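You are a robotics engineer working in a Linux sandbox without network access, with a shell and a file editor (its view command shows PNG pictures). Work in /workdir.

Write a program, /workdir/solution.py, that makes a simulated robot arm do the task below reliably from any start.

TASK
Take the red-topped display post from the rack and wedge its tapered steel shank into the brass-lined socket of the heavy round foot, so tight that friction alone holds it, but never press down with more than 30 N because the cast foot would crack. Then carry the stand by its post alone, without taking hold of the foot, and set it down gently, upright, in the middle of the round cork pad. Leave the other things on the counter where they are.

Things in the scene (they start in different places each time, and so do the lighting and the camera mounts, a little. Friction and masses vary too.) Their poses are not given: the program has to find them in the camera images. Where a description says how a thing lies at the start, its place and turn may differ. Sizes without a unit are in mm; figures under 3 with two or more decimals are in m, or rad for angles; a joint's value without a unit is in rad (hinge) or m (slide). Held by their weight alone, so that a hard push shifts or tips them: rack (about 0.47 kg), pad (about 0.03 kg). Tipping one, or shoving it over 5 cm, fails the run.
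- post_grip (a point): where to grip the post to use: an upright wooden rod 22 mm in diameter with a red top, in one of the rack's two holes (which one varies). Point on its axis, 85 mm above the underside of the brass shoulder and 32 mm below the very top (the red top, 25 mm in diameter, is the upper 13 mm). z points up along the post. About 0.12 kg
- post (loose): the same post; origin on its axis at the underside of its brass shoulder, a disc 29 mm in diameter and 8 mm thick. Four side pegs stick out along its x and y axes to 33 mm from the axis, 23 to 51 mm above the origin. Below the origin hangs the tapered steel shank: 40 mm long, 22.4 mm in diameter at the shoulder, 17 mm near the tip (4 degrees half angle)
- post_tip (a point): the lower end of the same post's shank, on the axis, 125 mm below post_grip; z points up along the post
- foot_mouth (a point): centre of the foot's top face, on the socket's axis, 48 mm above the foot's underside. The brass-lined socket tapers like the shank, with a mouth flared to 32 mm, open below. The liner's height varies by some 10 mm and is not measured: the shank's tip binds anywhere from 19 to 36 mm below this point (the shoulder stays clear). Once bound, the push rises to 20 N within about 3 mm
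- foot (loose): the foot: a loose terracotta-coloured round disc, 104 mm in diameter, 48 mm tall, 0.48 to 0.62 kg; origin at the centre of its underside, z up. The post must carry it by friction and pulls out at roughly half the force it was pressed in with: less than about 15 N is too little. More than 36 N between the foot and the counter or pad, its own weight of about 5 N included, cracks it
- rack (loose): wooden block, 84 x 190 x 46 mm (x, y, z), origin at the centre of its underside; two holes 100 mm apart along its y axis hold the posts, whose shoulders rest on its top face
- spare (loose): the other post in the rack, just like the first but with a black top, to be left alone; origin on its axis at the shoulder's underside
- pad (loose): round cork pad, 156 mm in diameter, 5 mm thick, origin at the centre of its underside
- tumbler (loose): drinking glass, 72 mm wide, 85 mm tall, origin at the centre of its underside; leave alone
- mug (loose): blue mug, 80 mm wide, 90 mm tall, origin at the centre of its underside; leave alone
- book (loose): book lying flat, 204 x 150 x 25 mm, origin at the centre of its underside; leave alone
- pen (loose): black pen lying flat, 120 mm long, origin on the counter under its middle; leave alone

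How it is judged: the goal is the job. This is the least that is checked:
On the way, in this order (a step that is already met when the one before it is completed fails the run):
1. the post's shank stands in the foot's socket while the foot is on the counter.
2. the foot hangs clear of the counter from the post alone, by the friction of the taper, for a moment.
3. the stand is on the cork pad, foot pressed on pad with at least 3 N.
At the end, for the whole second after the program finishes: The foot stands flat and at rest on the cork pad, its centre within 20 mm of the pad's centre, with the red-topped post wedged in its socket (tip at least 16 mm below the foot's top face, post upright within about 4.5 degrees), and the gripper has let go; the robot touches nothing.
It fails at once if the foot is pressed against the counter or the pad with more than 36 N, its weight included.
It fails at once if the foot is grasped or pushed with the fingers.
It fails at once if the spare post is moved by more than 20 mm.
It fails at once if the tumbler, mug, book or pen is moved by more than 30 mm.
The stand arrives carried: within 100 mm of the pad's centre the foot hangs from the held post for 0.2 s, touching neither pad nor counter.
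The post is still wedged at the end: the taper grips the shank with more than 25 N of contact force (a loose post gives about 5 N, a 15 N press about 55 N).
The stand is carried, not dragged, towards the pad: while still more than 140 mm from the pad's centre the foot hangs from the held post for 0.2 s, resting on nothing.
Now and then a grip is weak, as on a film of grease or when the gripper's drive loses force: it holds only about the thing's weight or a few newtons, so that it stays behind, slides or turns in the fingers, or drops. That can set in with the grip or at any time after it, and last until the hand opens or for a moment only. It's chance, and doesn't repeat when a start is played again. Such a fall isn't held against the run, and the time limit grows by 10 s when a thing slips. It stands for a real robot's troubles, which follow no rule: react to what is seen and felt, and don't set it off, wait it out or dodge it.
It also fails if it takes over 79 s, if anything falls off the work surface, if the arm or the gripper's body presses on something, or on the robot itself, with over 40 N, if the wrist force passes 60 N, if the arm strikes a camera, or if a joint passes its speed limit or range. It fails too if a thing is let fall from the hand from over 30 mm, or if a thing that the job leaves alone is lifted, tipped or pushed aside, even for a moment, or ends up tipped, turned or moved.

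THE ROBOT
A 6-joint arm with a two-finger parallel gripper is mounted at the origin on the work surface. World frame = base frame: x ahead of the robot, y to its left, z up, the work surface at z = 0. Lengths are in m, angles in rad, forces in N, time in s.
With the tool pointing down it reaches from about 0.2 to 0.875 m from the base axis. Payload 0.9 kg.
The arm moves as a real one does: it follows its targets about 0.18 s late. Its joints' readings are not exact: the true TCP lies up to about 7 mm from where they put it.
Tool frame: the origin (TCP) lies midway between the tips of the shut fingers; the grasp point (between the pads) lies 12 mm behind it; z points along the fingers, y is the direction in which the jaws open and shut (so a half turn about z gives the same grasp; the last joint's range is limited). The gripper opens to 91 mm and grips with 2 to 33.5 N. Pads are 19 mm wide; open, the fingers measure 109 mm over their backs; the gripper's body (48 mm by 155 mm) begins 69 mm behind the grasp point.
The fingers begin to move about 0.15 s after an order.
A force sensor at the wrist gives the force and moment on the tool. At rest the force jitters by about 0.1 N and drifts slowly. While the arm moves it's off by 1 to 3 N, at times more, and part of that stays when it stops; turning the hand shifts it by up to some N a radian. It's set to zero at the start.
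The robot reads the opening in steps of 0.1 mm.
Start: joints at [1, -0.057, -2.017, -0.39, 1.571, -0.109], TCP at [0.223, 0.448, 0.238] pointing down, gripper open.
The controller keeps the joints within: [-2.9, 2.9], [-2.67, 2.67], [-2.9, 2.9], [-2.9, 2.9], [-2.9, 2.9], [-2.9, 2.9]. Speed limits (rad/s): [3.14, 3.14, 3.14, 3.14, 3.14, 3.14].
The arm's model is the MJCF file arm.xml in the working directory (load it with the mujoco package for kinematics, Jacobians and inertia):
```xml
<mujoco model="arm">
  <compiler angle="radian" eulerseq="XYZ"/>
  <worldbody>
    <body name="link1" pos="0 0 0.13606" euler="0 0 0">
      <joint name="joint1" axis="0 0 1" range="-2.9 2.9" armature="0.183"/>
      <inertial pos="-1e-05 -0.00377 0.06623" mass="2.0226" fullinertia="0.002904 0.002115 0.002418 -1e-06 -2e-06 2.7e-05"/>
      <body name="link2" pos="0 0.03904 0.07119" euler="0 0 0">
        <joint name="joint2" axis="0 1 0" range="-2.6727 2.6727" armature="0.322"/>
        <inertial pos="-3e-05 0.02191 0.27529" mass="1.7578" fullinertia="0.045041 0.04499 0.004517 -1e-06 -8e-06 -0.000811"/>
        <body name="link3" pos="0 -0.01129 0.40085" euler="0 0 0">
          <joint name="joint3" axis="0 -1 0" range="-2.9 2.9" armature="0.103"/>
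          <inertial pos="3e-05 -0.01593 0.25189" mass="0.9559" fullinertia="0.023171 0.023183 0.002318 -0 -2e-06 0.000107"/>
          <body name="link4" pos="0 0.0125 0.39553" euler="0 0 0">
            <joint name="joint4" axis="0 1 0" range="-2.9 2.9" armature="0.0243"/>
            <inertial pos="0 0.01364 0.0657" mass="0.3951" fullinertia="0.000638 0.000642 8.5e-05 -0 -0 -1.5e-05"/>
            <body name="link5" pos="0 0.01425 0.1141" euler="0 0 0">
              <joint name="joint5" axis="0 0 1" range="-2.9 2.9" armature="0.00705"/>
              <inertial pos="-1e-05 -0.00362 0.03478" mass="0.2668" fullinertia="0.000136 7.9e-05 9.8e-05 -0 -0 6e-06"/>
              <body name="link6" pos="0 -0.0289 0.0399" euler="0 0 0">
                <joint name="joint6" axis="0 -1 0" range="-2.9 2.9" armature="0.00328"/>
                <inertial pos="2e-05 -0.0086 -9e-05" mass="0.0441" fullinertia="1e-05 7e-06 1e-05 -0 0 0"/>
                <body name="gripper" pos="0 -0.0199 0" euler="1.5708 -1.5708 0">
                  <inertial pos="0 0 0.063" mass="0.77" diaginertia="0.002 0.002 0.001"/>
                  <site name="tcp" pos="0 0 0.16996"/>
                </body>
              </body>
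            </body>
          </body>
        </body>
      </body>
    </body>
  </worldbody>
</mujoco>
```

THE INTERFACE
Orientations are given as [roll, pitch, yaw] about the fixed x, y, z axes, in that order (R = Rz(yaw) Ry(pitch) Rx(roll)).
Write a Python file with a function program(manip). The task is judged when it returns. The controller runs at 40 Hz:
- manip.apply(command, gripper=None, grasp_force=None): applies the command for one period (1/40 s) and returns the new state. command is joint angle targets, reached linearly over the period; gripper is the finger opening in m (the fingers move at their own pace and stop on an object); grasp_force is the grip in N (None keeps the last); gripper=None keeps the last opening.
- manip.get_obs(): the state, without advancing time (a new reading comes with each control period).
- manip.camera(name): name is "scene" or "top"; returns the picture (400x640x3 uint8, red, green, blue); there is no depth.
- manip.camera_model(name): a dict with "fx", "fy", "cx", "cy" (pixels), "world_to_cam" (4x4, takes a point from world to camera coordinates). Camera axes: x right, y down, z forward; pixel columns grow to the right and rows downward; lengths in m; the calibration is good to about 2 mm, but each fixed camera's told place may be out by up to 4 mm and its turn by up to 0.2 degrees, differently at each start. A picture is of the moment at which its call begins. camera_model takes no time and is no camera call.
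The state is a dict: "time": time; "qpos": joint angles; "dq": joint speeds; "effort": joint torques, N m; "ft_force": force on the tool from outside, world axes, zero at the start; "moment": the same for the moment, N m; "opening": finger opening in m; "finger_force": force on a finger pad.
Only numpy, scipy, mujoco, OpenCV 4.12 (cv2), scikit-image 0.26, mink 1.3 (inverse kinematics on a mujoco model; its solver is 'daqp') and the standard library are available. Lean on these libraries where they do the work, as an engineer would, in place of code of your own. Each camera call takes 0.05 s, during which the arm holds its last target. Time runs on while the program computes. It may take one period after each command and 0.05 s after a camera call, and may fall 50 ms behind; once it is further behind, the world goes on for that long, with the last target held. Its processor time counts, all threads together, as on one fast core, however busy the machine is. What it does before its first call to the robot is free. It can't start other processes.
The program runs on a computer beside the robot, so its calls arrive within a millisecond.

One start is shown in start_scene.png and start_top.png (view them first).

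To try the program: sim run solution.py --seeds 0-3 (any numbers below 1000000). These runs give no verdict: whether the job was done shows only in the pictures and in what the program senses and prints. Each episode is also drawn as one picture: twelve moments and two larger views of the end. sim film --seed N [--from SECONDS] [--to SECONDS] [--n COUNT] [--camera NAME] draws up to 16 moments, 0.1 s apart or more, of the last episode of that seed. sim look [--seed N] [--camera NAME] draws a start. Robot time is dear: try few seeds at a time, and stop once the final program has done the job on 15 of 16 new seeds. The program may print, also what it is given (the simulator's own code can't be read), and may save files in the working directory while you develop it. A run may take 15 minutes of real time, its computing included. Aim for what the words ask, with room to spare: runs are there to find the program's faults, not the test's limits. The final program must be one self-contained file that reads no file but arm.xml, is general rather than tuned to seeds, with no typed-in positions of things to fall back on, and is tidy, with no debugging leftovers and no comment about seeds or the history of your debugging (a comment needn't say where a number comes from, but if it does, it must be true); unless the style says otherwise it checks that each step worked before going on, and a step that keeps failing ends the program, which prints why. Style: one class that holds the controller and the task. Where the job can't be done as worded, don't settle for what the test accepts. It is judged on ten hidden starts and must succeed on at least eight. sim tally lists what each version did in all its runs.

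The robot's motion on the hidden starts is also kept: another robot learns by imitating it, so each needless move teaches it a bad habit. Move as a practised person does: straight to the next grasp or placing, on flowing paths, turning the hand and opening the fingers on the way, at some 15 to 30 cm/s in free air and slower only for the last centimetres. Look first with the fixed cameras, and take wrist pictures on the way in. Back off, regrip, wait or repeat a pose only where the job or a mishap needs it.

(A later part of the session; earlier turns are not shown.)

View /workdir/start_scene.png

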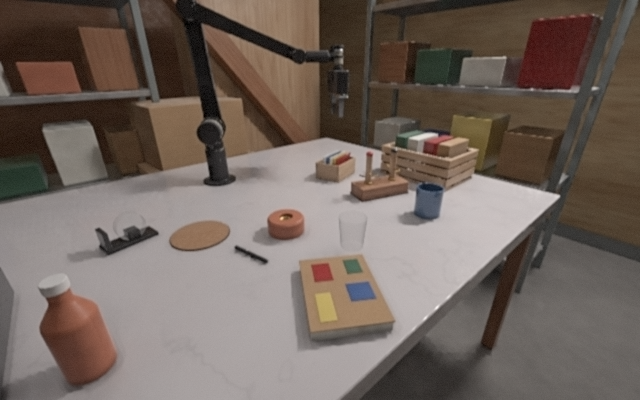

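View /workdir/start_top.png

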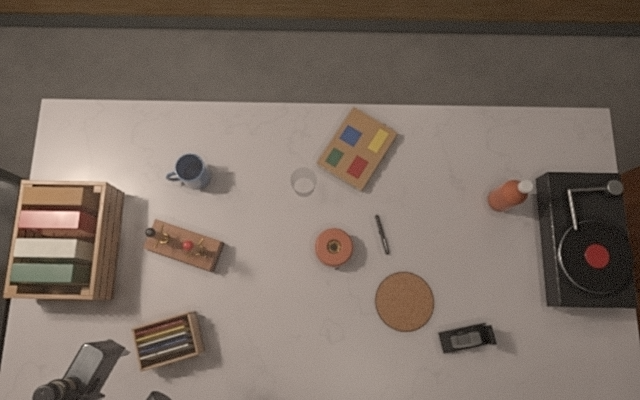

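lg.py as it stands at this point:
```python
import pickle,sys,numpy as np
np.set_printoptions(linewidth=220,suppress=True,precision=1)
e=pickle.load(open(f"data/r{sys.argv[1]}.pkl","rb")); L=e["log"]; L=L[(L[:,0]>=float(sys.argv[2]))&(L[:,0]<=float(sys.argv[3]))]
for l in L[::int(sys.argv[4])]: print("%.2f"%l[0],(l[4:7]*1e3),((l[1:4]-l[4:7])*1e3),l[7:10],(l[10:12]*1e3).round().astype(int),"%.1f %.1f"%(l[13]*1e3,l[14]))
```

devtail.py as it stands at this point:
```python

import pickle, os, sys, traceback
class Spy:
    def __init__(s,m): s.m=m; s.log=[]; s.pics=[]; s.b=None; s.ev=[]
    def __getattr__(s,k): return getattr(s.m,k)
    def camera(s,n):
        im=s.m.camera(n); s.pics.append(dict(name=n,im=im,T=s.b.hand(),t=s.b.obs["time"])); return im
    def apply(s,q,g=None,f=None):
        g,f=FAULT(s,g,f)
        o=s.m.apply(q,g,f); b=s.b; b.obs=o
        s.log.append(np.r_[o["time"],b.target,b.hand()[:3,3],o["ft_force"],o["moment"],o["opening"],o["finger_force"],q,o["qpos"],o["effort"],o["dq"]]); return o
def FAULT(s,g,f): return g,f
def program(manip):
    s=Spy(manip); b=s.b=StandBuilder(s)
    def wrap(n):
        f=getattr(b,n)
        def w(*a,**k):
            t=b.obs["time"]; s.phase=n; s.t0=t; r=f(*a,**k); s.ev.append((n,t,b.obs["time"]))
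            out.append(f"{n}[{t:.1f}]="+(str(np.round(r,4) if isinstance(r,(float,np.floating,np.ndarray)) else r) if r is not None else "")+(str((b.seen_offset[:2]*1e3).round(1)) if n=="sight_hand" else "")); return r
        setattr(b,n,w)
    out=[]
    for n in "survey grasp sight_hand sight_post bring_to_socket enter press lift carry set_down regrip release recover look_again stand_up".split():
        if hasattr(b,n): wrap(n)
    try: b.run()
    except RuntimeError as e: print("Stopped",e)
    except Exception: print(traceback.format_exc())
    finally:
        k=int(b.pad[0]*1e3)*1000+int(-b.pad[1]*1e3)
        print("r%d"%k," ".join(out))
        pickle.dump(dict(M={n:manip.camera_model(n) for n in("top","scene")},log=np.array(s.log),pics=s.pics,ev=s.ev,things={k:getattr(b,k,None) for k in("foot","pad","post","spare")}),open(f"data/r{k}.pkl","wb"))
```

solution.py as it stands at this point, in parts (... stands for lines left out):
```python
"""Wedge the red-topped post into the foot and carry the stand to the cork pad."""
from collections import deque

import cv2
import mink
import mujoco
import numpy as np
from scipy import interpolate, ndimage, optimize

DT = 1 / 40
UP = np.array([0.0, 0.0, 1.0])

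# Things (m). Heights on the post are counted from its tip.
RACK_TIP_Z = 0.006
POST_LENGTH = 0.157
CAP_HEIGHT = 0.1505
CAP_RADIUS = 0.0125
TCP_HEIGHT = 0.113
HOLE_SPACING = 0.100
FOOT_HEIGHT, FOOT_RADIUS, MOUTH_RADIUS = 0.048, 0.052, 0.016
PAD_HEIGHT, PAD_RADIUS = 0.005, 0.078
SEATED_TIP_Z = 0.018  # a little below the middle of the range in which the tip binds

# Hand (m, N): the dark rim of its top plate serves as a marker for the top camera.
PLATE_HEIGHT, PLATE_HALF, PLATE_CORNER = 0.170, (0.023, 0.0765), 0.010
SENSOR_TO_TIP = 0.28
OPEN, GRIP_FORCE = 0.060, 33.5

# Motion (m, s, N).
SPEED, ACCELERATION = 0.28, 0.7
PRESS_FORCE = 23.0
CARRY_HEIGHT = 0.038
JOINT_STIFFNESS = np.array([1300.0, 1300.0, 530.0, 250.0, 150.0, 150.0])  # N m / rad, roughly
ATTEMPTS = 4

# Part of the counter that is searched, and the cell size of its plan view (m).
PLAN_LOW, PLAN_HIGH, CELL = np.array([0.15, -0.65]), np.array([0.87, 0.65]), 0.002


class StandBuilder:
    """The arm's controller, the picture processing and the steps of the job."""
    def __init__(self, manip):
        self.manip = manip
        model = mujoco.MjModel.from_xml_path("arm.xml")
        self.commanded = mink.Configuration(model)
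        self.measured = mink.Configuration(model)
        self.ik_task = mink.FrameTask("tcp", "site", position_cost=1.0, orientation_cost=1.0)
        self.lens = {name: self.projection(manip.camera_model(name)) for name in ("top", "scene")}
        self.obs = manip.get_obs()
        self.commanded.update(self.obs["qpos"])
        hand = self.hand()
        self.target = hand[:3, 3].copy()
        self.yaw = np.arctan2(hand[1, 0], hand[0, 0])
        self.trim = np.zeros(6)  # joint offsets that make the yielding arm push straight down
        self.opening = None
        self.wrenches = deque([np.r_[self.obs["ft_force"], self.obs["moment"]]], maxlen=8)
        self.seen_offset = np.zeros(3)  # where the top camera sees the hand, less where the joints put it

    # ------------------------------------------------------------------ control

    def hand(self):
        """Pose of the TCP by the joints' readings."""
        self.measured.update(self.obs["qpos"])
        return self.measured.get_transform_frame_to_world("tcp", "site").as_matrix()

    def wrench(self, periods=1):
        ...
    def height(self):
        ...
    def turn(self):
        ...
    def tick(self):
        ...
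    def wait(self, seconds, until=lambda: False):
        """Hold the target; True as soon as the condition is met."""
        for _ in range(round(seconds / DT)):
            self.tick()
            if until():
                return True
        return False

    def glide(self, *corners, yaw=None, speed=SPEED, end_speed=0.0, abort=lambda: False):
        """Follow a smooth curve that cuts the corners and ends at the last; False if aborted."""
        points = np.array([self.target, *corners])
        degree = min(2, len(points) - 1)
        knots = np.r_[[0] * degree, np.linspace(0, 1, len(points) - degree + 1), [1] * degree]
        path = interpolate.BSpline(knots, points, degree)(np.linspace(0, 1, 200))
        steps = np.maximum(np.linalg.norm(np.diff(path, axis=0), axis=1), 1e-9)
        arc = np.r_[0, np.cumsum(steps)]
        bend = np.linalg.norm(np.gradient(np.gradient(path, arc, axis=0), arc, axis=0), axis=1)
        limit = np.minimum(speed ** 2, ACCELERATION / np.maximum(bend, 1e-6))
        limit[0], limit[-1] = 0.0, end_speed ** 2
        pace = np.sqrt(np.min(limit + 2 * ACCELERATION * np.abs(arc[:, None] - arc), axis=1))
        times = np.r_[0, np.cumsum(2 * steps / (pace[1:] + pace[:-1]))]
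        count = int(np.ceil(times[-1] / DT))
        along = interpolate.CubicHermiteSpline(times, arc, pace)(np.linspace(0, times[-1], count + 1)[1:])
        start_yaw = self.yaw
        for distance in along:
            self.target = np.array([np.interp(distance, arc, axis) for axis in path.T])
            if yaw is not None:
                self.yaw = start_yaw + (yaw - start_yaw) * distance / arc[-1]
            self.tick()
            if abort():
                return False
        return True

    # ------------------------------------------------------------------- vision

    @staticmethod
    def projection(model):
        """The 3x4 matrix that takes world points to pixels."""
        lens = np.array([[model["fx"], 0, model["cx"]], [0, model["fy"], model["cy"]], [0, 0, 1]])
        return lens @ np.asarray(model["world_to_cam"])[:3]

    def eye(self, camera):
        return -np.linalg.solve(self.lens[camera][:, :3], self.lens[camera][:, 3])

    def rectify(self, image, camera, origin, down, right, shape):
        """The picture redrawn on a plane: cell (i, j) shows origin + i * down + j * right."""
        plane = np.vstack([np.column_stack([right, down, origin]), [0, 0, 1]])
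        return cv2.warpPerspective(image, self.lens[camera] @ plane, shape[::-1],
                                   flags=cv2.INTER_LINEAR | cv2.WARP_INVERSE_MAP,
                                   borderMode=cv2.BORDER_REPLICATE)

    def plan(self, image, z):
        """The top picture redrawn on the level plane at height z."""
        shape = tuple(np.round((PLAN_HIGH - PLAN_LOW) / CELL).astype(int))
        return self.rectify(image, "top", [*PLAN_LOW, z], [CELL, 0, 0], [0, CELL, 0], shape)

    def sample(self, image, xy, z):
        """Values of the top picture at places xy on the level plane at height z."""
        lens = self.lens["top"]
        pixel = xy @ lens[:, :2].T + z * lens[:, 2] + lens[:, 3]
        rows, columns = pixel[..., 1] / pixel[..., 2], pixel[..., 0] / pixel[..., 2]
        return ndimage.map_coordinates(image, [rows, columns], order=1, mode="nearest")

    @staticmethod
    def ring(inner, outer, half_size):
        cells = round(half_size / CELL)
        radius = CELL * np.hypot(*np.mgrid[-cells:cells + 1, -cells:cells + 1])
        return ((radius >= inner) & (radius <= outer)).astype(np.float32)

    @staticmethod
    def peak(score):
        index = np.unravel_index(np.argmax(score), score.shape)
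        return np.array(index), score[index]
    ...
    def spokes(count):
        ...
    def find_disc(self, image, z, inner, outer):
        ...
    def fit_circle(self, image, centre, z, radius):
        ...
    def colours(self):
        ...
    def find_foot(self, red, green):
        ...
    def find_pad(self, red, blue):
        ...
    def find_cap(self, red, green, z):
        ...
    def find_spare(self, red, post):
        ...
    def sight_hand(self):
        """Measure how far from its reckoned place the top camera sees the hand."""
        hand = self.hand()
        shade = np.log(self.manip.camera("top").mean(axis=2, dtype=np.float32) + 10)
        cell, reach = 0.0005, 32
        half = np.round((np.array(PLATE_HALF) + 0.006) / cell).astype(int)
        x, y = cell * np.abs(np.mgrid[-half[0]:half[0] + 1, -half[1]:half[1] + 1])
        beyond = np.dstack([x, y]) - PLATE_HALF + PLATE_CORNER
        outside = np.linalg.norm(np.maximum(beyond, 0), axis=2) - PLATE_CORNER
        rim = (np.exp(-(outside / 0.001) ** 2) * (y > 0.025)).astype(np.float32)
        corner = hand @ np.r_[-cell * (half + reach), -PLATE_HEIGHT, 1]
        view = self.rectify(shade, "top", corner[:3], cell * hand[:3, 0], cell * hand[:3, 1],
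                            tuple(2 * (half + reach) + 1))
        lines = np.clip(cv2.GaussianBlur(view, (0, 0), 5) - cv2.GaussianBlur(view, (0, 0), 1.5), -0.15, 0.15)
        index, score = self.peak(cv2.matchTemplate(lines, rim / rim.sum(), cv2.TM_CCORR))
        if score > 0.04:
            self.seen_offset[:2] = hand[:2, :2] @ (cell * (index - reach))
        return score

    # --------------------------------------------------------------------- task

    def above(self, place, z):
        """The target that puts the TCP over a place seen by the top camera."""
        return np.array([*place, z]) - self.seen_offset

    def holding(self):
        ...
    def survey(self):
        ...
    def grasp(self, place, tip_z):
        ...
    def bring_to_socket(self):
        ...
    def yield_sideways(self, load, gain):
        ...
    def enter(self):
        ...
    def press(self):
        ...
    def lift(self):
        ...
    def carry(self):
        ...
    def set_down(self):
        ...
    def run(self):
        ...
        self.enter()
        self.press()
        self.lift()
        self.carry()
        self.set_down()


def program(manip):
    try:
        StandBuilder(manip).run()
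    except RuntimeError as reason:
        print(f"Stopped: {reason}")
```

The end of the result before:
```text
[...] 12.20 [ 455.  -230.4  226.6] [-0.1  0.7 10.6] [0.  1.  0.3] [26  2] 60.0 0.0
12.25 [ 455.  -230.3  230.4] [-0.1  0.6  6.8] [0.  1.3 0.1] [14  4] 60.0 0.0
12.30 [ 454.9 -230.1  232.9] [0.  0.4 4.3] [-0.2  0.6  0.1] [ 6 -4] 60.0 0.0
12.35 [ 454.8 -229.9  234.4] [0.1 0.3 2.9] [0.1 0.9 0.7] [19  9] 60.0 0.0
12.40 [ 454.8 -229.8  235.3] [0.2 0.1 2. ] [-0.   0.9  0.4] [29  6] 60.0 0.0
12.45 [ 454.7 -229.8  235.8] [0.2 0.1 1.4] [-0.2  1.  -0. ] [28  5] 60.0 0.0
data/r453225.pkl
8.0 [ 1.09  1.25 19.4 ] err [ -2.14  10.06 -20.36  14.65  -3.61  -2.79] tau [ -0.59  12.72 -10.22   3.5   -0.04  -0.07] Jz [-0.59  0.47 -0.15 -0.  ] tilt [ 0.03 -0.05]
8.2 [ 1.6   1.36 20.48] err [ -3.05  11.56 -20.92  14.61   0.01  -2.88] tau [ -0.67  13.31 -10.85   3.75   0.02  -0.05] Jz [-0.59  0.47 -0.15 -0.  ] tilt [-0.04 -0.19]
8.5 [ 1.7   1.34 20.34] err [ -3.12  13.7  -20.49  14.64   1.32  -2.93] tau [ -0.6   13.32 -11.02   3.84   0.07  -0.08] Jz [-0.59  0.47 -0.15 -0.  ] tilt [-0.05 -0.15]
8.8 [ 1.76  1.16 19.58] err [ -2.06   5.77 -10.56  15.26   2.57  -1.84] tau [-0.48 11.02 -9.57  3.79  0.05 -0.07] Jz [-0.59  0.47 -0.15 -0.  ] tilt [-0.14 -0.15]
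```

```bash
cd /workdir; sim film --seed 4 --from 9.8 --to 12.5 --n 9
```

View /workdir/pics/film_20_4.png

```text
picture: /workdir/pics/part_0_4.png
```

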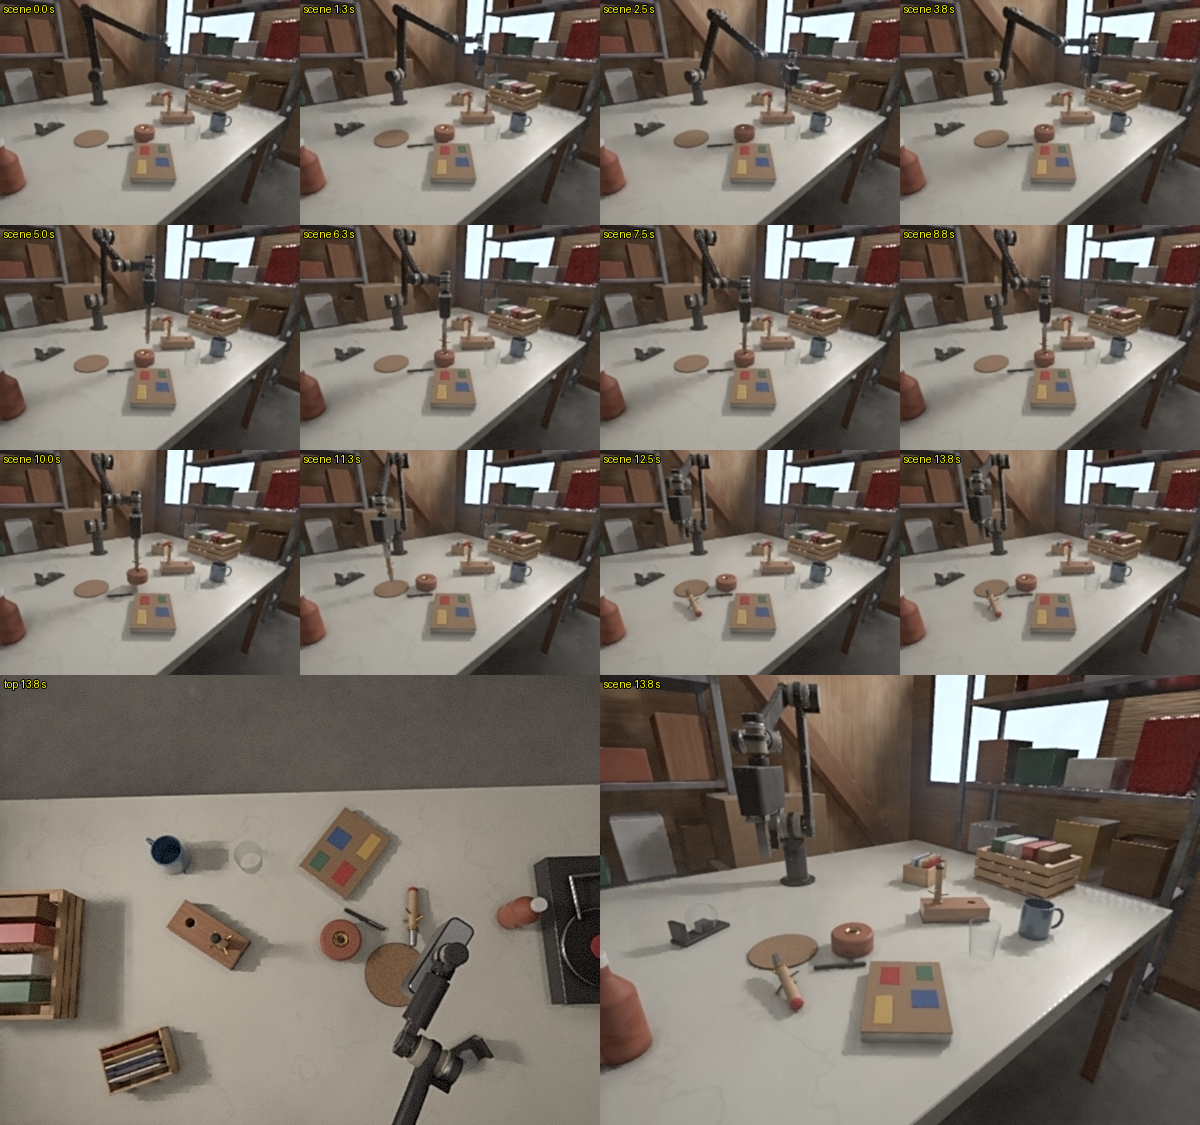

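```bash
cd /workdir; python3 - <<'E'
s=open("solution.py").read()
def rep(a,b):
    global s
    assert s.count(a)==1,a
    s=s.replace(a,b)
rep('''"""Wedge the red-topped post into the foot and carry the stand to the cork pad."""
''','''"""Wedge the red-topped post into the foot and carry the stand to the cork pad.

The top camera finds the post, the foot and the pad. It also sights the hand on the way in to
the post and to the socket, which cancels the errors of both the camera and the arm. Entering,
pressing, lifting and setting down go by the wrist's force sensor.
"""
''')
rep("ATTEMPTS = 4\n","LOOK_RADIUS, LOOK_HEIGHT = 0.42, 0.33\nATTEMPTS = 4\n")
rep("HOLE_SPACING = 0.100\n","POST_WEIGHT = 1.2\nHOLE_SPACING = 0.100\n")
rep("# Things (m). Heights","# Things (m, N). Heights")
rep('''        self.lens = {name: self.projection(manip.camera_model(name)) for name in ("top", "scene")}
''','''        self.lens = self.projection(manip.camera_model("top"))
''')
rep('''        self.trim = np''','''        self.home_bearing = self.bearing(self.target)
        self.pace = 0.0  # speed of the target where one move runs on into the next
        self.trim = np''')
rep('''less where the joints put it
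''','''less where the joints put it
        self.post = self.spare = self.foot = self.pad = None  # places, as the top camera sees them
        self.unloaded = self.wrench()  # wrist reading with the post alone in the hand
        self.landing = None  # height of the TCP at which the held stand would touch the pad
''')
rep('''    def hand(self):''','''    @staticmethod
    def bearing(place):
        return np.arctan2(place[1], place[0])

    def hand(self):''')
rep('''        for _ in range(round(seconds / DT)):
            self.tick()''','''        self.pace = 0.0
        for _ in range(round(seconds / DT)):
            self.tick()''')
rep("limit[0], limit[-1] = 0.0, end_speed ** 2","limit[0], limit[-1] = self.pace ** 2, end_speed ** 2")
rep('''            if abort():
                return False
        return True
''','''            if abort():
                self.pace = 0.0
                return False
        self.pace = end_speed
        return True
''')
rep('''    def eye(self, camera):
        return -np.linalg.solve(self.lens[camera][:, :3], self.lens[camera][:, 3])

''','')
rep("def rectify(self, image, camera, origin","def rectify(self, image, origin")
rep("self.lens[camera] @ plane","self.lens @ plane")
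rep('self.rectify(image, "top", ','self.rectify(image, ')
rep('''        lens = self.lens["top"]
        pixel = xy @ lens[:, :2].T + z * lens[:, 2] + lens[:, 3]''','''        pixel = xy @ self.lens[:, :2].T + z * self.lens[:, 2] + self.lens[:, 3]''')
rep('''self.rectify(shade, "top", corner[:3], cell * hand[:3, 0], cell * hand[:3, 1],
                            tuple(2 * (half + reach) + 1))''','''self.rectify(shade, corner[:3], cell * hand[:3, 0], cell * hand[:3, 1],
                            tuple(2 * (half + reach) + 1))''')
a=s.index("    # --------------------------------------------------------------------- task"); b=s.index("def program")
s=s[:a]+'''    # ------------------------------------------------------------------- skills

    def above(self, place, z):
        """The target that puts the TCP over a place seen by the top camera."""
        return np.array([*place, z]) - self.seen_offset

    def ground(self):
        """Height of what the foot stands on."""
        return PAD_HEIGHT if np.linalg.norm(self.foot - self.pad) < PAD_RADIUS else 0.0

    def holding(self):
        return 0.018 < self.obs["opening"] < 0.029

    def hanging(self):
        """Whether the foot's weight hangs from the hand."""
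        return self.holding() and self.unloaded[2] - self.wrench(4)[2] > 2.2

    def open_hand(self):
        self.opening = OPEN
        if not self.wait(1.5, until=lambda: self.obs["opening"] > 0.036):
            raise RuntimeError("the hand does not open")

    def close_hand(self):
        """Grip the post, once more if the grip feels weak; False if there is no post."""
        self.unloaded = self.wrench(4) - np.r_[POST_WEIGHT * UP, 0, 0, 0]
        for again in (False, True):
            if again:
                self.open_hand()
            self.opening = 0.0
            if self.wait(1.2, until=lambda: self.obs["finger_force"] > 0.8 * GRIP_FORCE):
                break
        return self.holding()

    def grasp(self, place, tip_z):
        """Come down over the upright post, sighting the hand on the way, and take hold of it."""
        self.opening = OPEN
        hover = self.above(place, tip_z + POST_LENGTH + 0.024)
        yaw = self.bearing(place + self.foot)  # jaws across the forearm, which then hides little of the hand
        self.glide(hover + 0.04 * UP, hover, yaw=yaw, end_speed=0.05)
        self.sight_hand()
        grip = self.above(place, tip_z + TCP_HEIGHT)
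        self.glide(grip + 0.045 * UP, grip, speed=0.15)
        return self.close_hand()

    def regrip(self):
        """Take a fresh hold of the post while it stands in the socket."""
        self.open_hand()
        self.glide(np.r_[self.target[:2], self.ground() + SEATED_TIP_Z + TCP_HEIGHT], speed=0.06)
        return self.close_hand()

    def yield_sideways(self, load, gain):
        """Let the shank find the socket's axis; the moment shows a side force best."""
        sideways = np.array([-load[4], load[3]]) / SENSOR_TO_TIP
        self.target[:2] += DT * np.clip(gain * sideways, -0.010, 0.010)

    def feel_down(self, lowest):
        """Lower the post until it meets resistance; False if it meets none."""
        while self.height() > lowest:
            load = self.wrench(2) - self.unloaded
            if load[2] > 3.0:
                return True
            self.yield_sideways(load, 0.003)
            self.target[2] -= DT * 0.025
            self.tick()
        return False

    def press(self):
        """Raise the push to the wedging force and ease off; False if the post gives way."""
        start = self.height()
        for _ in range(round(4.0 / DT)):
            hand = self.hand()
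            load = self.wrench(2) - self.unloaded
            pressed = load[2] > PRESS_FORCE - 1.0
            if pressed or hand[2, 3] < start - 0.010:
                break
            # Force control along z; place and tilt are held against the arm's give.
            jacobian = np.kron(np.eye(2), hand[:3, :3]) @ self.measured.get_frame_jacobian("tcp", "site")
            drift = np.r_[self.target[:2] - hand[:2, 3], 0.0, np.cross(hand[:3, 2], -UP)]
            push = DT * np.clip(2.2 * (PRESS_FORCE + 2.0 - load[2]), -30.0, 22.0)
            self.trim += DT * 2.5 * np.linalg.solve(jacobian, drift) - push * jacobian[2] / JOINT_STIFFNESS
            self.target[2] -= 0.00012 * push
            self.yield_sideways(load, 0.001)
            self.tick()
        self.target[2] = self.height()
        trim = self.trim
        for share in np.linspace(1, 0, 9)[1:]:
            self.trim = share * trim
            self.tick()
        return pressed

    def lift(self):
        """Raise the post a few millimetres; True if the foot comes with it."""
        start = self.target[2]
        self.landing = start - self.ground() + PAD_HEIGHT
        self.pace = 0.05
        while self.height() < start + 0.005 and self.target[2] < start + 0.030:
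            self.target[2] += DT * self.pace
            self.tick()
        return self.hanging() or self.wait(0.3, until=self.hanging)

    # -------------------------------------- steps of the job: each returns the next

    def survey(self):
        red, green, blue = self.colours()
        self.foot = self.find_foot(red, green)
        self.pad = self.find_pad(red, blue)
        self.post = self.find_cap(red, green, RACK_TIP_Z + CAP_HEIGHT)
        self.spare = self.find_spare(red, self.post)
        return self.fetch_post

    def fetch_post(self):
        """Draw the post from the rack and swing it, round the spare, to just over the socket."""
        if not self.grasp(self.post, RACK_TIP_Z):
            return self.mishap("the fingers missed the post", self.look_again)
        high = TCP_HEIGHT + 0.110
        corners = [self.above(self.post, high)]
        ahead = (self.foot - self.post) / np.linalg.norm(self.foot - self.post)
        left = np.array([-ahead[1], ahead[0]])
        along, across = (self.spare - self.post) @ ahead, (self.spare - self.post) @ left
        if along > 0 and abs(across) < 0.065:
            beside = self.spare - np.copysign(0.08, across) * left
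            corners += [self.above(beside - 0.03 * ahead, high), self.above(beside + 0.03 * ahead, high)]
        return self.swing_to_socket(corners, high)

    def swing_to_socket(self, corners, high):
        hover = self.above(self.foot, self.ground() + FOOT_HEIGHT + TCP_HEIGHT + 0.024)
        if not self.glide(*corners, self.above(self.foot, high), hover, end_speed=0.045,
                          abort=lambda: not self.holding()):
            return self.mishap("the post slipped from the fingers", self.look_again)
        self.sight_hand()
        return self.insert

    def insert(self):
        """Lower the shank into the socket until it binds."""
        # A post can sit askew only along the pads, so that is where a missed socket is sought.
        aside = (0.0, 0.008, -0.008)[self.misses % 3] * np.array([np.cos(self.yaw), np.sin(self.yaw)])
        mouth = self.above(self.foot + aside, self.ground() + FOOT_HEIGHT + TCP_HEIGHT)
        start = self.wrench(8)
        clear = self.glide(mouth + 0.012 * UP, mouth + 0.002 * UP, speed=0.045, end_speed=0.025,
                           abort=lambda: self.wrench(2)[2] - start[2] > 4.0)
        self.unloaded = self.wrench(8) if clear else start
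        if self.feel_down(mouth[2] - 0.043):
            return self.wedge
        return self.mishap("the shank met no resistance", self.take_fresh_hold)

    def wedge(self):
        """Press the taper tight and prove it by lifting the foot."""
        pressed = self.press()
        depth = self.ground() + FOOT_HEIGHT + TCP_HEIGHT - self.height()
        if pressed and self.lift():
            return self.carry
        if depth < 0.012:
            self.misses += 1
            return self.mishap("the shank missed the socket", self.back_out)
        reason = "the foot did not lift" if pressed else "the post slid under the push"
        return self.mishap(reason, self.take_fresh_hold)

    def carry(self):
        """Carry the stand, low over the counter, to just over the middle of the pad."""
        high = self.landing - PAD_HEIGHT + CARRY_HEIGHT
        start, end = np.r_[self.target[:2], high], self.above(self.pad, high)
        distance = np.linalg.norm(end - start)
        if distance > 0.005:
            bend = (end - start) * min(0.045 / distance, 0.4)
            if not self.glide(start, start + bend, end - bend, end, self.above(self.pad, self.landing + 0.020),
                              speed=0.22, end_speed=0.035, abort=lambda: not self.hanging()):
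                return self.mishap("the foot's weight went from the hand", self.weigh)
        return self.set_down

    def set_down(self):
        """Lower the stand until the pad bears it, let go and draw the hand clear."""
        while self.hanging():
            if self.height() < self.landing - 0.012:
                raise RuntimeError("the stand finds nothing to rest on")
            self.target[2] -= DT * np.clip(3.0 * (self.target[2] - self.landing), 0.012, 0.035)
            self.tick()
        if self.height() > self.landing + 0.005 or not self.holding():
            return self.mishap("the stand slipped over the pad", self.weigh)
        self.open_hand()
        self.glide(self.target + 0.08 * UP)
        self.wait(0.3)
        return None

    # ------------------------------------------------------------------ mishaps

    def mishap(self, reason, remedy):
        self.mishaps += 1
        if self.mishaps > ATTEMPTS:
            raise RuntimeError(f"{reason}, after {ATTEMPTS} remedies")
        print(f"{self.obs['time']:.1f} s: {reason}")
        return remedy

    def take_fresh_hold(self):
        return self.wedge if self.regrip() else self.mishap("the fingers missed the post", self.look_again)

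    def back_out(self):
        self.glide(np.r_[self.target[:2], self.ground() + FOOT_HEIGHT + TCP_HEIGHT + 0.030], speed=0.08)
        self.wait(0.3)
        return self.insert if self.holding() else self.look_again

    def weigh(self):
        """Stop and feel whether the stand still hangs from the hand, if need be a little higher."""
        self.wait(0.4)
        if self.holding() and not self.hanging():
            self.foot = (self.target + self.seen_offset)[:2]
            self.glide(self.target + 0.020 * UP, speed=0.05)
            self.wait(0.3)
        return self.carry if self.hanging() else self.look_again

    def look_again(self):
        """Move the arm out of the top camera's view and go on from how things now stand."""
        if not self.holding():
            self.open_hand()
        bearing = min(self.bearing(self.target) + 0.6, self.home_bearing)
        aside = np.array([LOOK_RADIUS * np.cos(bearing), LOOK_RADIUS * np.sin(bearing), LOOK_HEIGHT])
        up = np.r_[self.target[:2], LOOK_HEIGHT]
        self.glide(up, (3 * up + aside) / 4, aside)
        self.wait(0.2)
        red, green, _ = self.colours()
        self.foot = self.find_foot(red, green)
        if self.holding():
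            return self.swing_to_socket([], LOOK_HEIGHT)
        tip_z = self.ground() + SEATED_TIP_Z
        cap = self.find_cap(red, green, tip_z + CAP_HEIGHT)
        if np.linalg.norm(cap - self.foot) < 0.025:
            self.foot = cap
            if self.grasp(cap, tip_z):
                return self.wedge
            return self.mishap("the fingers missed the post", self.look_again)
        cap = self.find_cap(red, green, RACK_TIP_Z + CAP_HEIGHT)
        if np.linalg.norm(cap - self.post) < 0.015:
            self.post = cap
            return self.fetch_post
        raise RuntimeError("the post stands neither in the rack nor in the socket")

    def run(self):
        step = self.survey
        while step is not None:
            step = step()


'''+s[b:]
rep("would touch the pad\n","would touch the pad\n        self.mishaps = self.misses = 0\n")
open("solution.py","w").write(s)
s=open("devtail.py").read()
a=s.index("    def wrap"); b=s.index("    try: b.run")
s=s[:a]+'''    def wrap(n):
        f=getattr(b,n)
        def w(*a,**k):
            t=b.obs["time"]; s.phase=n; s.t0=t; s.count[n]=s.count.get(n,0)+1; i=len(out); out.append(""); r=f(*a,**k); s.ev.append((n,t,b.obs["time"]))
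            x=""
            if n=="sight_hand": x="%.3f%s"%(r or 0,(b.seen_offset[:2]*1e3).round(1))
            if n=="press": x="%s F%.1f z%.0f"%(r,max(l[9] for l in s.log[-30:])-b.unloaded[2],b.height()*1e3)
            if n=="lift": x="%s W%.1f"%(r,b.unloaded[2]-b.wrench(4)[2])
            if n=="open_hand" and b.landing: x="dz%.1f"%((b.height()-b.landing)*1e3)
            if n=="feel_down": x="side%.1f"%(max(np.hypot(*(l[10:12]-b.unloaded[3:5])) for l in s.log if l[0]>t)/.28)
            out[i]=f"{n}[{t:.1f}]{x}"; return r
        setattr(b,n,w)
    out=[]; s.count={}
    for n in "grasp sight_hand swing_to_socket feel_down press lift carry set_down regrip open_hand look_again weigh stand_up".split():
        if hasattr(b,n): wrap(n)
'''+s[b:]
open("devtail.py","w").write(s)
E
rm data/r*; cat solution.py devtail.py > dev.py; sim run dev.py --seeds 5-10
```

```text
seed 5: ran (15.12 s)
  peaks (forces smoothed over 0.04 s; joint_speed as a share of its limit): {'wrist_N': 21.39, 'joint_speed': 0.17}
  printed:
    r472449 grasp[0.0] sight_hand[2.0]0.108[-0.8  3.4] swing_to_socket[3.1] sight_hand[4.5]0.100[-0.8  3.9] feel_down[5.0]side0.2 press[6.9]True F22.6 z119 lift[8.1]True W6.7 carry[8.6] set_down[11.3] open_hand[12.5]dz-1.1
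seed 6: ran (13.77 s)
  peaks (forces smoothed over 0.04 s; joint_speed as a share of its limit): {'wrist_N': 21.02, 'joint_speed': 0.2}
  printed:
    r574306 grasp[0.0] sight_hand[1.8]0.092[-1.5  3.3] swing_to_socket[2.9] sight_hand[4.3]0.091[0.2 3. ] feel_down[4.9]side0.1 press[6.5]True F22.7 z124 lift[7.9]True W6.1 carry[8.3] set_down[9.9] open_hand[11.2]dz-1.3
seed 7: ran (14.17 s)
  peaks (forces smoothed over 0.04 s; joint_speed as a share of its limit): {'wrist_N': 20.8, 'joint_speed': 0.2}
  printed:
    r532165 grasp[0.0] sight_hand[1.5]0.080[-5.2  2.7] swing_to_socket[2.6] sight_hand[4.8]0.098[-3.   2.3] feel_down[5.3]side0.9 press[6.7]True F22.3 z127 lift[8.3]True W5.8 carry[8.7] set_down[10.4] open_hand[11.6]dz-1.4
seed 8: ran (14.0 s)
  peaks (forces smoothed over 0.04 s; joint_speed as a share of its limit): {'wrist_N': 20.78, 'joint_speed': 0.18}
  printed:
    r481296 grasp[0.0] sight_hand[1.6]0.099[-3.5  3.9] swing_to_socket[2.7] sight_hand[4.6]0.102[-0.8  1.8] feel_down[5.2]side0.2 press[6.6]True F22.5 z130 lift[7.8]True W6.0 carry[8.2] set_down[10.2] open_hand[11.4]dz-1.7
seed 9: ran (14.55 s)
  peaks (forces smoothed over 0.04 s; joint_speed as a share of its limit): {'wrist_N': 21.67, 'joint_speed': 0.22}
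  printed:
    r553312 grasp[0.0] sight_hand[2.2]0.104[1.9 8.3] swing_to_socket[3.4] sight_hand[4.7]0.101[3.5 7. ] feel_down[5.2]side0.3 press[6.6]True F23.1 z131 lift[7.9]True W5.8 carry[8.3] set_down[10.8] open_hand[11.9]dz-1.1
seed 10: ran (14.8 s)
  peaks (forces smoothed over 0.04 s; joint_speed as a share of its limit): {'wrist_N': 21.57, 'joint_speed': 0.18}
  printed:
    r503344 grasp[0.0] sight_hand[2.0]0.087[-4.   5.5] swing_to_socket[3.1] sight_hand[4.8]0.088[-2.1  5.1] feel_down[5.3]side0.7 press[6.9]True F23.2 z125 lift[8.3]True W5.5 carry[8.8] set_down[11.0] open_hand[12.2]dz-0.9
seed 5 drawn, picture: /workdir/pics/film_26_5.png
seed 6 drawn, picture: /workdir/pics/film_26_6.png
seed 7 drawn, picture: /workdir/pics/film_26_7.png
seed 8 drawn, picture: /workdir/pics/film_26_8.png
seed 9 drawn, picture: /workdir/pics/film_26_9.png
seed 10 drawn, picture: /workdir/pics/film_26_10.png
6 run
```

View /workdir/pics/film_26_10.png

```bash
cd /workdir; python3 lg.py 503344 7.8 13.2 3; cat > ends.py <<'E'
import sys,cv2,numpy as np
ims=[cv2.imread(f)[675:] for f in sys.argv[1:]]
ims=[cv2.resize(i,None,fx=.8,fy=.8,interpolation=cv2.INTER_AREA) for i in ims]
if len(ims)%2: ims.append(ims[0]*0)
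cv2.imwrite("z.png",np.vstack([np.hstack(ims[i:i+2]) for i in range(0,len(ims),2)]))
E
python3 ends.py pics/film_26_*.png
```

View /workdir/z.png

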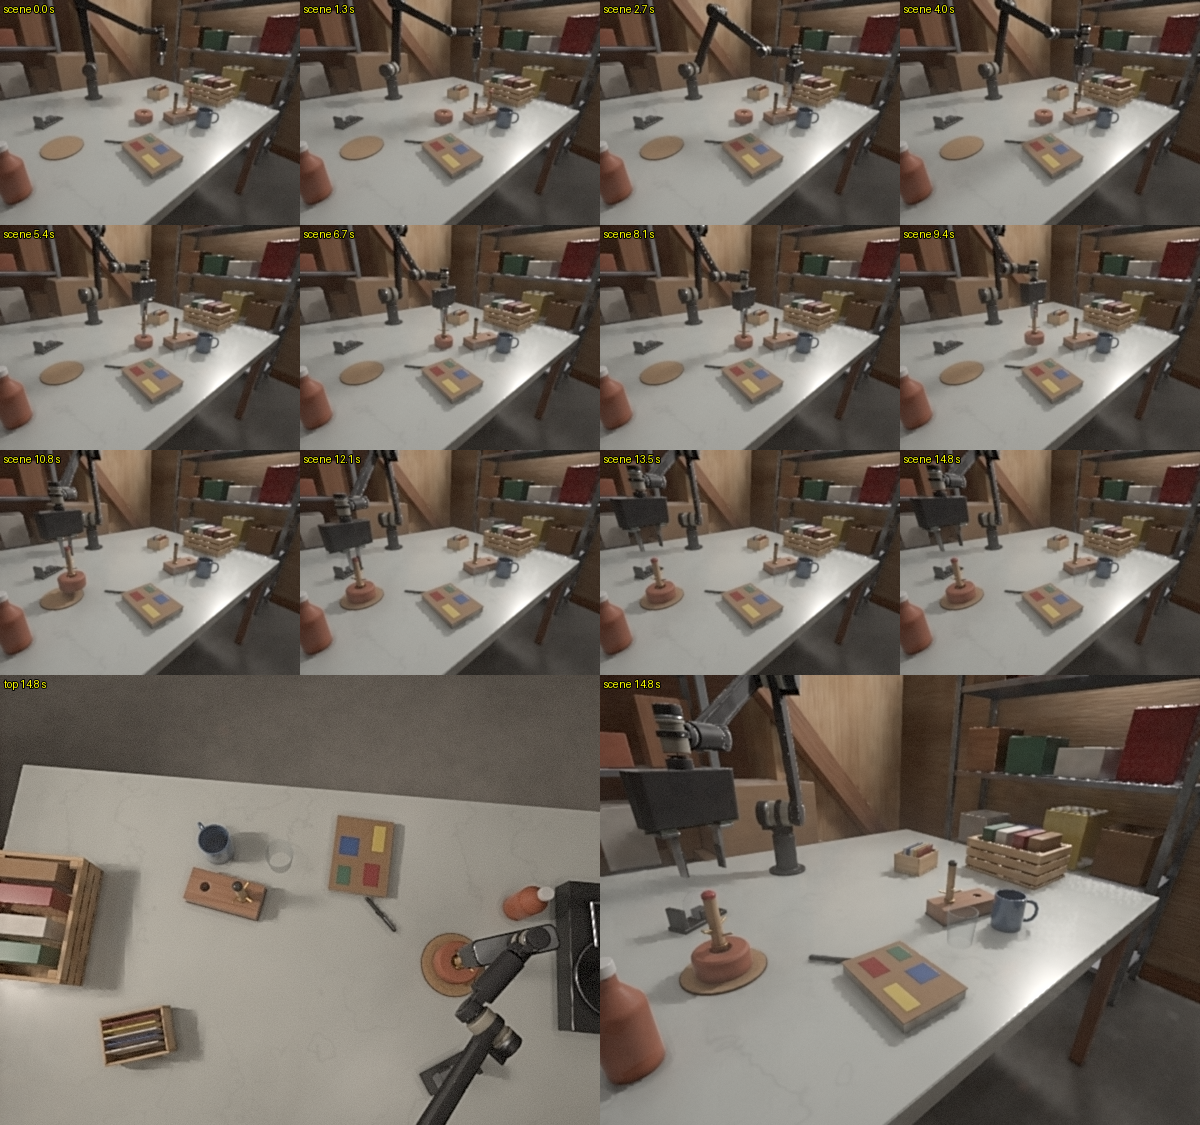

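```text
7.80 [511.3  62.4 124.7] [-0.7  0.7 -3.8] [ 2.5  2.7 19.3] [ 316 -140] 22.6 33.5
7.88 [511.1  62.4 124.7] [-0.4  0.8 -3.9] [ 2.5  2.4 19.5] [ 293 -177] 22.6 33.5
7.95 [510.8  62.5 124.7] [ 0.   0.8 -4. ] [ 3.   2.4 19.4] [ 244 -267] 22.6 33.5
8.03 [510.5  62.5 124.7] [ 0.4  0.8 -4. ] [ 3.4  2.1 19.2] [ 203 -323] 22.6 33.5
8.10 [510.3  62.6 124.6] [ 0.6  0.8 -4.1] [ 3.3  2.1 20.1] [ 170 -333] 22.6 33.5
8.18 [510.4  62.7 124.6] [0.6 0.8 0. ] [ 3.3  2.1 21.8] [ 140 -312] 22.6 33.5
8.25 [510.1  62.7 124.6] [ 0.9  0.8 -0. ] [ 3.3  2.  18.8] [ 105 -396] 22.6 33.5
8.32 [510.9  62.7 124.7] [ 0.1  0.7 -0.1] [ 3.8  2.2 15.1] [ 158 -281] 22.6 33.5
8.40 [510.7  62.8 124.7] [0.4 0.7 2.4] [ 3.2  2.1 10.4] [ 104 -294] 22.6 33.5
8.47 [510.5  62.7 124.9] [0.5 0.8 6. ] [3.6 2.  4.1] [ 107 -347] 22.6 33.5
8.55 [509.3  62.3 125. ] [1.7 1.2 9.6] [ 2.6  1.8 -0.6] [  98 -238] 22.6 33.5
8.62 [507.4  61.8 125.3] [ 3.7  1.7 13.1] [ 1.1  1.7 -4.4] [ 37 -11] 22.6 33.5
8.70 [506.   61.3 126.8] [ 5.   2.1 15.3] [ 0.1  1.6 -6.8] [-37  80] 22.6 33.5
8.78 [506.9  61.1 131.5] [ 4.1  2.3 14.6] [ 0.3  1.5 -6.9] [-16  70] 22.6 33.5
8.85 [508.5  61.  137.2] [ 2.5  0.9 15.5] [ 0.9  1.7 -6.5] [-81 -95] 22.6 33.5
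8.93 [509.5  61.6 143.4] [ 1.5 -4.3 15. ] [ 1.   1.9 -6.2] [-38  -7] 22.6 33.5
9.00 [509.8  62.5 149.7] [  1.  -13.3  12.1] [ 0.9  2.  -5.9] [-32  14] 22.6 33.5
9.07 [510.2  59.3 155.3] [  0.4 -22.8   7.3] [ 1.   3.1 -5.6] [261  29] 22.6 33.5
9.15 [510.8  50.4 159.3] [ -0.3 -29.9   3.3] [ 1.3  2.8 -5.1] [ 48 -11] 22.6 33.5
9.22 [510.9  38.5 161.2] [ -0.6 -34.4   1.4] [ 0.8  2.  -6.4] [100  68] 22.6 33.5
9.30 [511.4  24.2 162.6] [ -1.4 -36.4  -0. ] [ 1.2  1.6 -6.3] [ 3 22] 22.6 33.5
9.38 [511.8   8.6 163.5] [ -2.  -37.3  -0.9] [ 1.   1.8 -6. ] [-16   4] 22.6 33.5
9.45 [511.7  -7.4 163.7] [ -2.1 -37.6  -1.1] [ 1.1  1.4 -6.4] [-32  14] 22.6 33.5
9.53 [511.1 -23.7 163.7] [ -1.7 -37.8  -1.1] [ 0.9  1.8 -5.8] [-20  12] 22.6 33.5
9.60 [510.2 -39.9 163.6] [ -1.  -37.9  -1. ] [ 0.8  2.  -6. ] [-20  58] 22.6 33.5
9.68 [509.7 -56.2 163.6] [ -0.7 -38.   -1. ] [ 1.   2.1 -6.2] [-30  41] 22.6 33.5
9.75 [509.5 -72.5 163.7] [ -0.8 -38.1  -1.1] [ 1.2  1.5 -5.7] [-32  22] 22.6 33.5
9.82 [509.3 -88.9 163.8] [ -0.8 -38.1  -1.2] [ 0.3  1.8 -5.8] [-34  19] 22.6 33.5
9.90 [ 509.1 -105.3  163.8] [ -0.8 -38.1  -1.2] [ 1.4  2.  -6.1] [-34  32] 22.6 33.5
9.97 [ 508.9 -121.6  163.8] [ -0.8 -38.1  -1.2] [ 1.   1.5 -6.1] [-36  39] 22.6 33.5
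10.05 [ 508.7 -138.   163.8] [ -0.8 -38.2  -1.2] [ 0.3  1.7 -6.6] [-32  26] 22.6 33.5
10.12 [ 508.5 -154.4  163.8] [ -0.8 -38.2  -1.2] [ 0.8  2.  -5.9] [-34  31] 22.6 33.5
10.20 [ 508.3 -170.7  163.8] [ -0.8 -38.2  -1.2] [ 1.   1.8 -5.9] [-34  40] 22.6 33.5
10.28 [ 508.1 -187.1  163.8] [ -0.8 -38.2  -1.2] [ 0.6  1.6 -5.2] [-44  25] 22.6 33.5
10.35 [ 507.9 -203.5  163.8] [ -0.9 -38.2  -1.2] [ 1.4  1.6 -6.4] [-23  30] 22.6 33.5
10.43 [ 507.7 -219.9  163.8] [ -0.9 -38.3  -1.2] [ 1.7  1.2 -6.3] [-29  29] 22.6 33.5
10.50 [ 507.5 -236.2  163.8] [ -0.9 -38.3  -1.2] [ 1.3  0.9 -6.4] [-30  16] 22.6 33.5
10.57 [ 507.3 -252.6  163.8] [ -0.9 -38.3  -1.2] [ 1.4  1.5 -6.3] [-42  33] 22.6 33.5
10.65 [ 507.1 -269.   163.8] [ -0.9 -38.3  -1.2] [ 0.6  1.5 -6.3] [-25  24] 22.6 33.5
10.72 [ 506.9 -285.4  163.8] [ -0.9 -38.   -1.2] [ 0.8  1.5 -5.7] [-33  37] 22.6 33.5
10.80 [ 506.6 -301.7  163.8] [ -0.8 -34.6  -1.9] [ 1.1  1.6 -5.3] [-46  18] 22.6 33.5
10.88 [ 506.  -317.8  163.7] [ -0.3 -27.1  -4.8] [ 0.5  1.6 -6. ] [-73   2] 22.6 33.5
10.95 [ 504.7 -332.4  162.5] [  1.  -16.6  -8.5] [ 1.8  0.5 -6.2] [-405   41] 22.6 33.5
11.03 [ 504.3 -341.2  159.3] [ 1.4 -8.5 -9.7] [ 0.   0.9 -6.5] [-182   98] 22.6 33.5
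11.10 [ 504.5 -345.6  154.8] [ 1.2 -4.2 -7.8] [ 1.1  1.4 -5.7] [-108  -30] 22.6 33.5
11.18 [ 504.7 -347.7  150.8] [ 1.  -2.  -6.5] [ 1.   1.5 -6.4] [-67  56] 22.6 33.5
11.25 [ 505.4 -349.   148.1] [ 0.3 -0.8 -6.4] [ 0.8  1.6 -6.4] [-44  46] 22.6 33.5
11.32 [ 506.4 -349.7  146.3] [-0.8 -0.  -7.1] [ 1.1  1.4 -5.7] [-50   5] 22.6 33.5
11.40 [ 506.9 -349.9  144. ] [-1.3  0.1 -6.8] [ 1.2  1.6 -5.7] [-57   1] 22.6 33.5
11.47 [ 506.8 -349.5  141.2] [-1.2 -0.3 -5.5] [ 1.1  1.7 -6. ] [-37  37] 22.6 33.5
11.55 [ 506.6 -349.2  138.6] [-1.  -0.6 -4.2] [ 1.1  2.  -6.1] [-23  32] 22.6 33.5
11.62 [ 506.5 -349.1  136.7] [-0.9 -0.7 -3.3] [ 1.2  1.6 -5.8] [-29  31] 22.6 33.5
11.70 [ 506.4 -349.2  135.2] [-0.7 -0.6 -2.8] [ 1.1  1.6 -6.1] [-23  26] 22.6 33.5
11.78 [ 506.2 -349.4  134.1] [-0.5 -0.4 -2.5] [ 1.2  1.9 -5.9] [-35  19] 22.6 33.5
11.85 [ 506.  -349.6  133. ] [-0.3 -0.2 -2.3] [ 0.9  1.5 -5.9] [-35  30] 22.6 33.5
11.93 [ 505.8 -349.8  132. ] [-0.1  0.  -2.2] [ 0.9  1.7 -6.1] [-29  29] 22.6 33.5
12.00 [ 505.6 -349.9  131.1] [ 0.   0.2 -2.2] [ 1.2  1.6 -6. ] [-40  31] 22.6 33.5
12.07 [ 505.8 -350.1  130.4] [-0.1  0.3 -2.4] [ 1.2  1.9 -4.7] [-11  70] 22.6 33.5
12.15 [ 506.4 -350.1  130.2] [-0.7  0.3 -3.1] [ 1.4  1.8 -3.4] [59 59] 22.6 33.5
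12.22 [ 506.7 -350.3  130. ] [-1.1  0.6 -3.5] [ 1.2  1.3 -1.9] [127  85] 22.6 33.5
12.30 [ 507.  -350.6  129.9] [-1.3  0.9 -3.4] [ 0.8  1.5 -0.4] [207 155] 22.6 33.5
12.38 [ 507.1 -351.   129.8] [-1.4  1.2 -3.3] [1.6 1.5 0.3] [-99 -23] 23.7 0.3
12.45 [ 506.3 -351.6  129.2] [-0.6  1.8 -2.8] [1.2 1.3 0.2] [-32  27] 31.8 0.0
12.53 [ 506.  -351.2  128.4] [-0.4  1.4 -1.7] [0.8 1.6 0. ] [-39  12] 42.3 0.0
12.60 [ 506.1 -350.7  127.9] [-0.4  0.9  1.9] [ 1.   1.9 -0.1] [-37  30] 53.4 0.0
12.68 [ 505.7 -350.1  127.5] [-0.1  0.3  9. ] [ 1.4  1.5 -0.4] [-43  13] 58.6 0.0
12.75 [ 504.6 -349.1  128.6] [ 1.  -0.6 18.3] [ 1.2  1.6 -0.4] [-43  38] 59.7 0.0
12.82 [ 504.4 -349.1  134.5] [ 1.2 -0.7 26.5] [ 1.1  1.8 -0.5] [-35  18] 60.0 0.0
12.90 [ 504.8 -349.5  144.8] [ 0.9 -0.3 32.3] [ 1.6  2.1 -0.3] [-49  17] 60.0 0.0
12.97 [ 505.1 -349.8  157.8] [ 0.5  0.  32.2] [ 1.2  1.5 -0. ] [-31  10] 60.0 0.0
13.05 [ 505.5 -350.1  171.6] [ 0.2  0.3 27.6] [0.7 1.9 0.1] [-40  18] 60.0 0.0
13.12 [ 505.7 -350.3  183.9] [-0.1  0.5 20.8] [0.9 2.  0.2] [-42  16] 60.0 0.0
13.20 [ 505.8 -350.3  193.5] [-0.1  0.5 13. ] [0.5 1.7 0.7] [-38  20] 60.0 0.0
```

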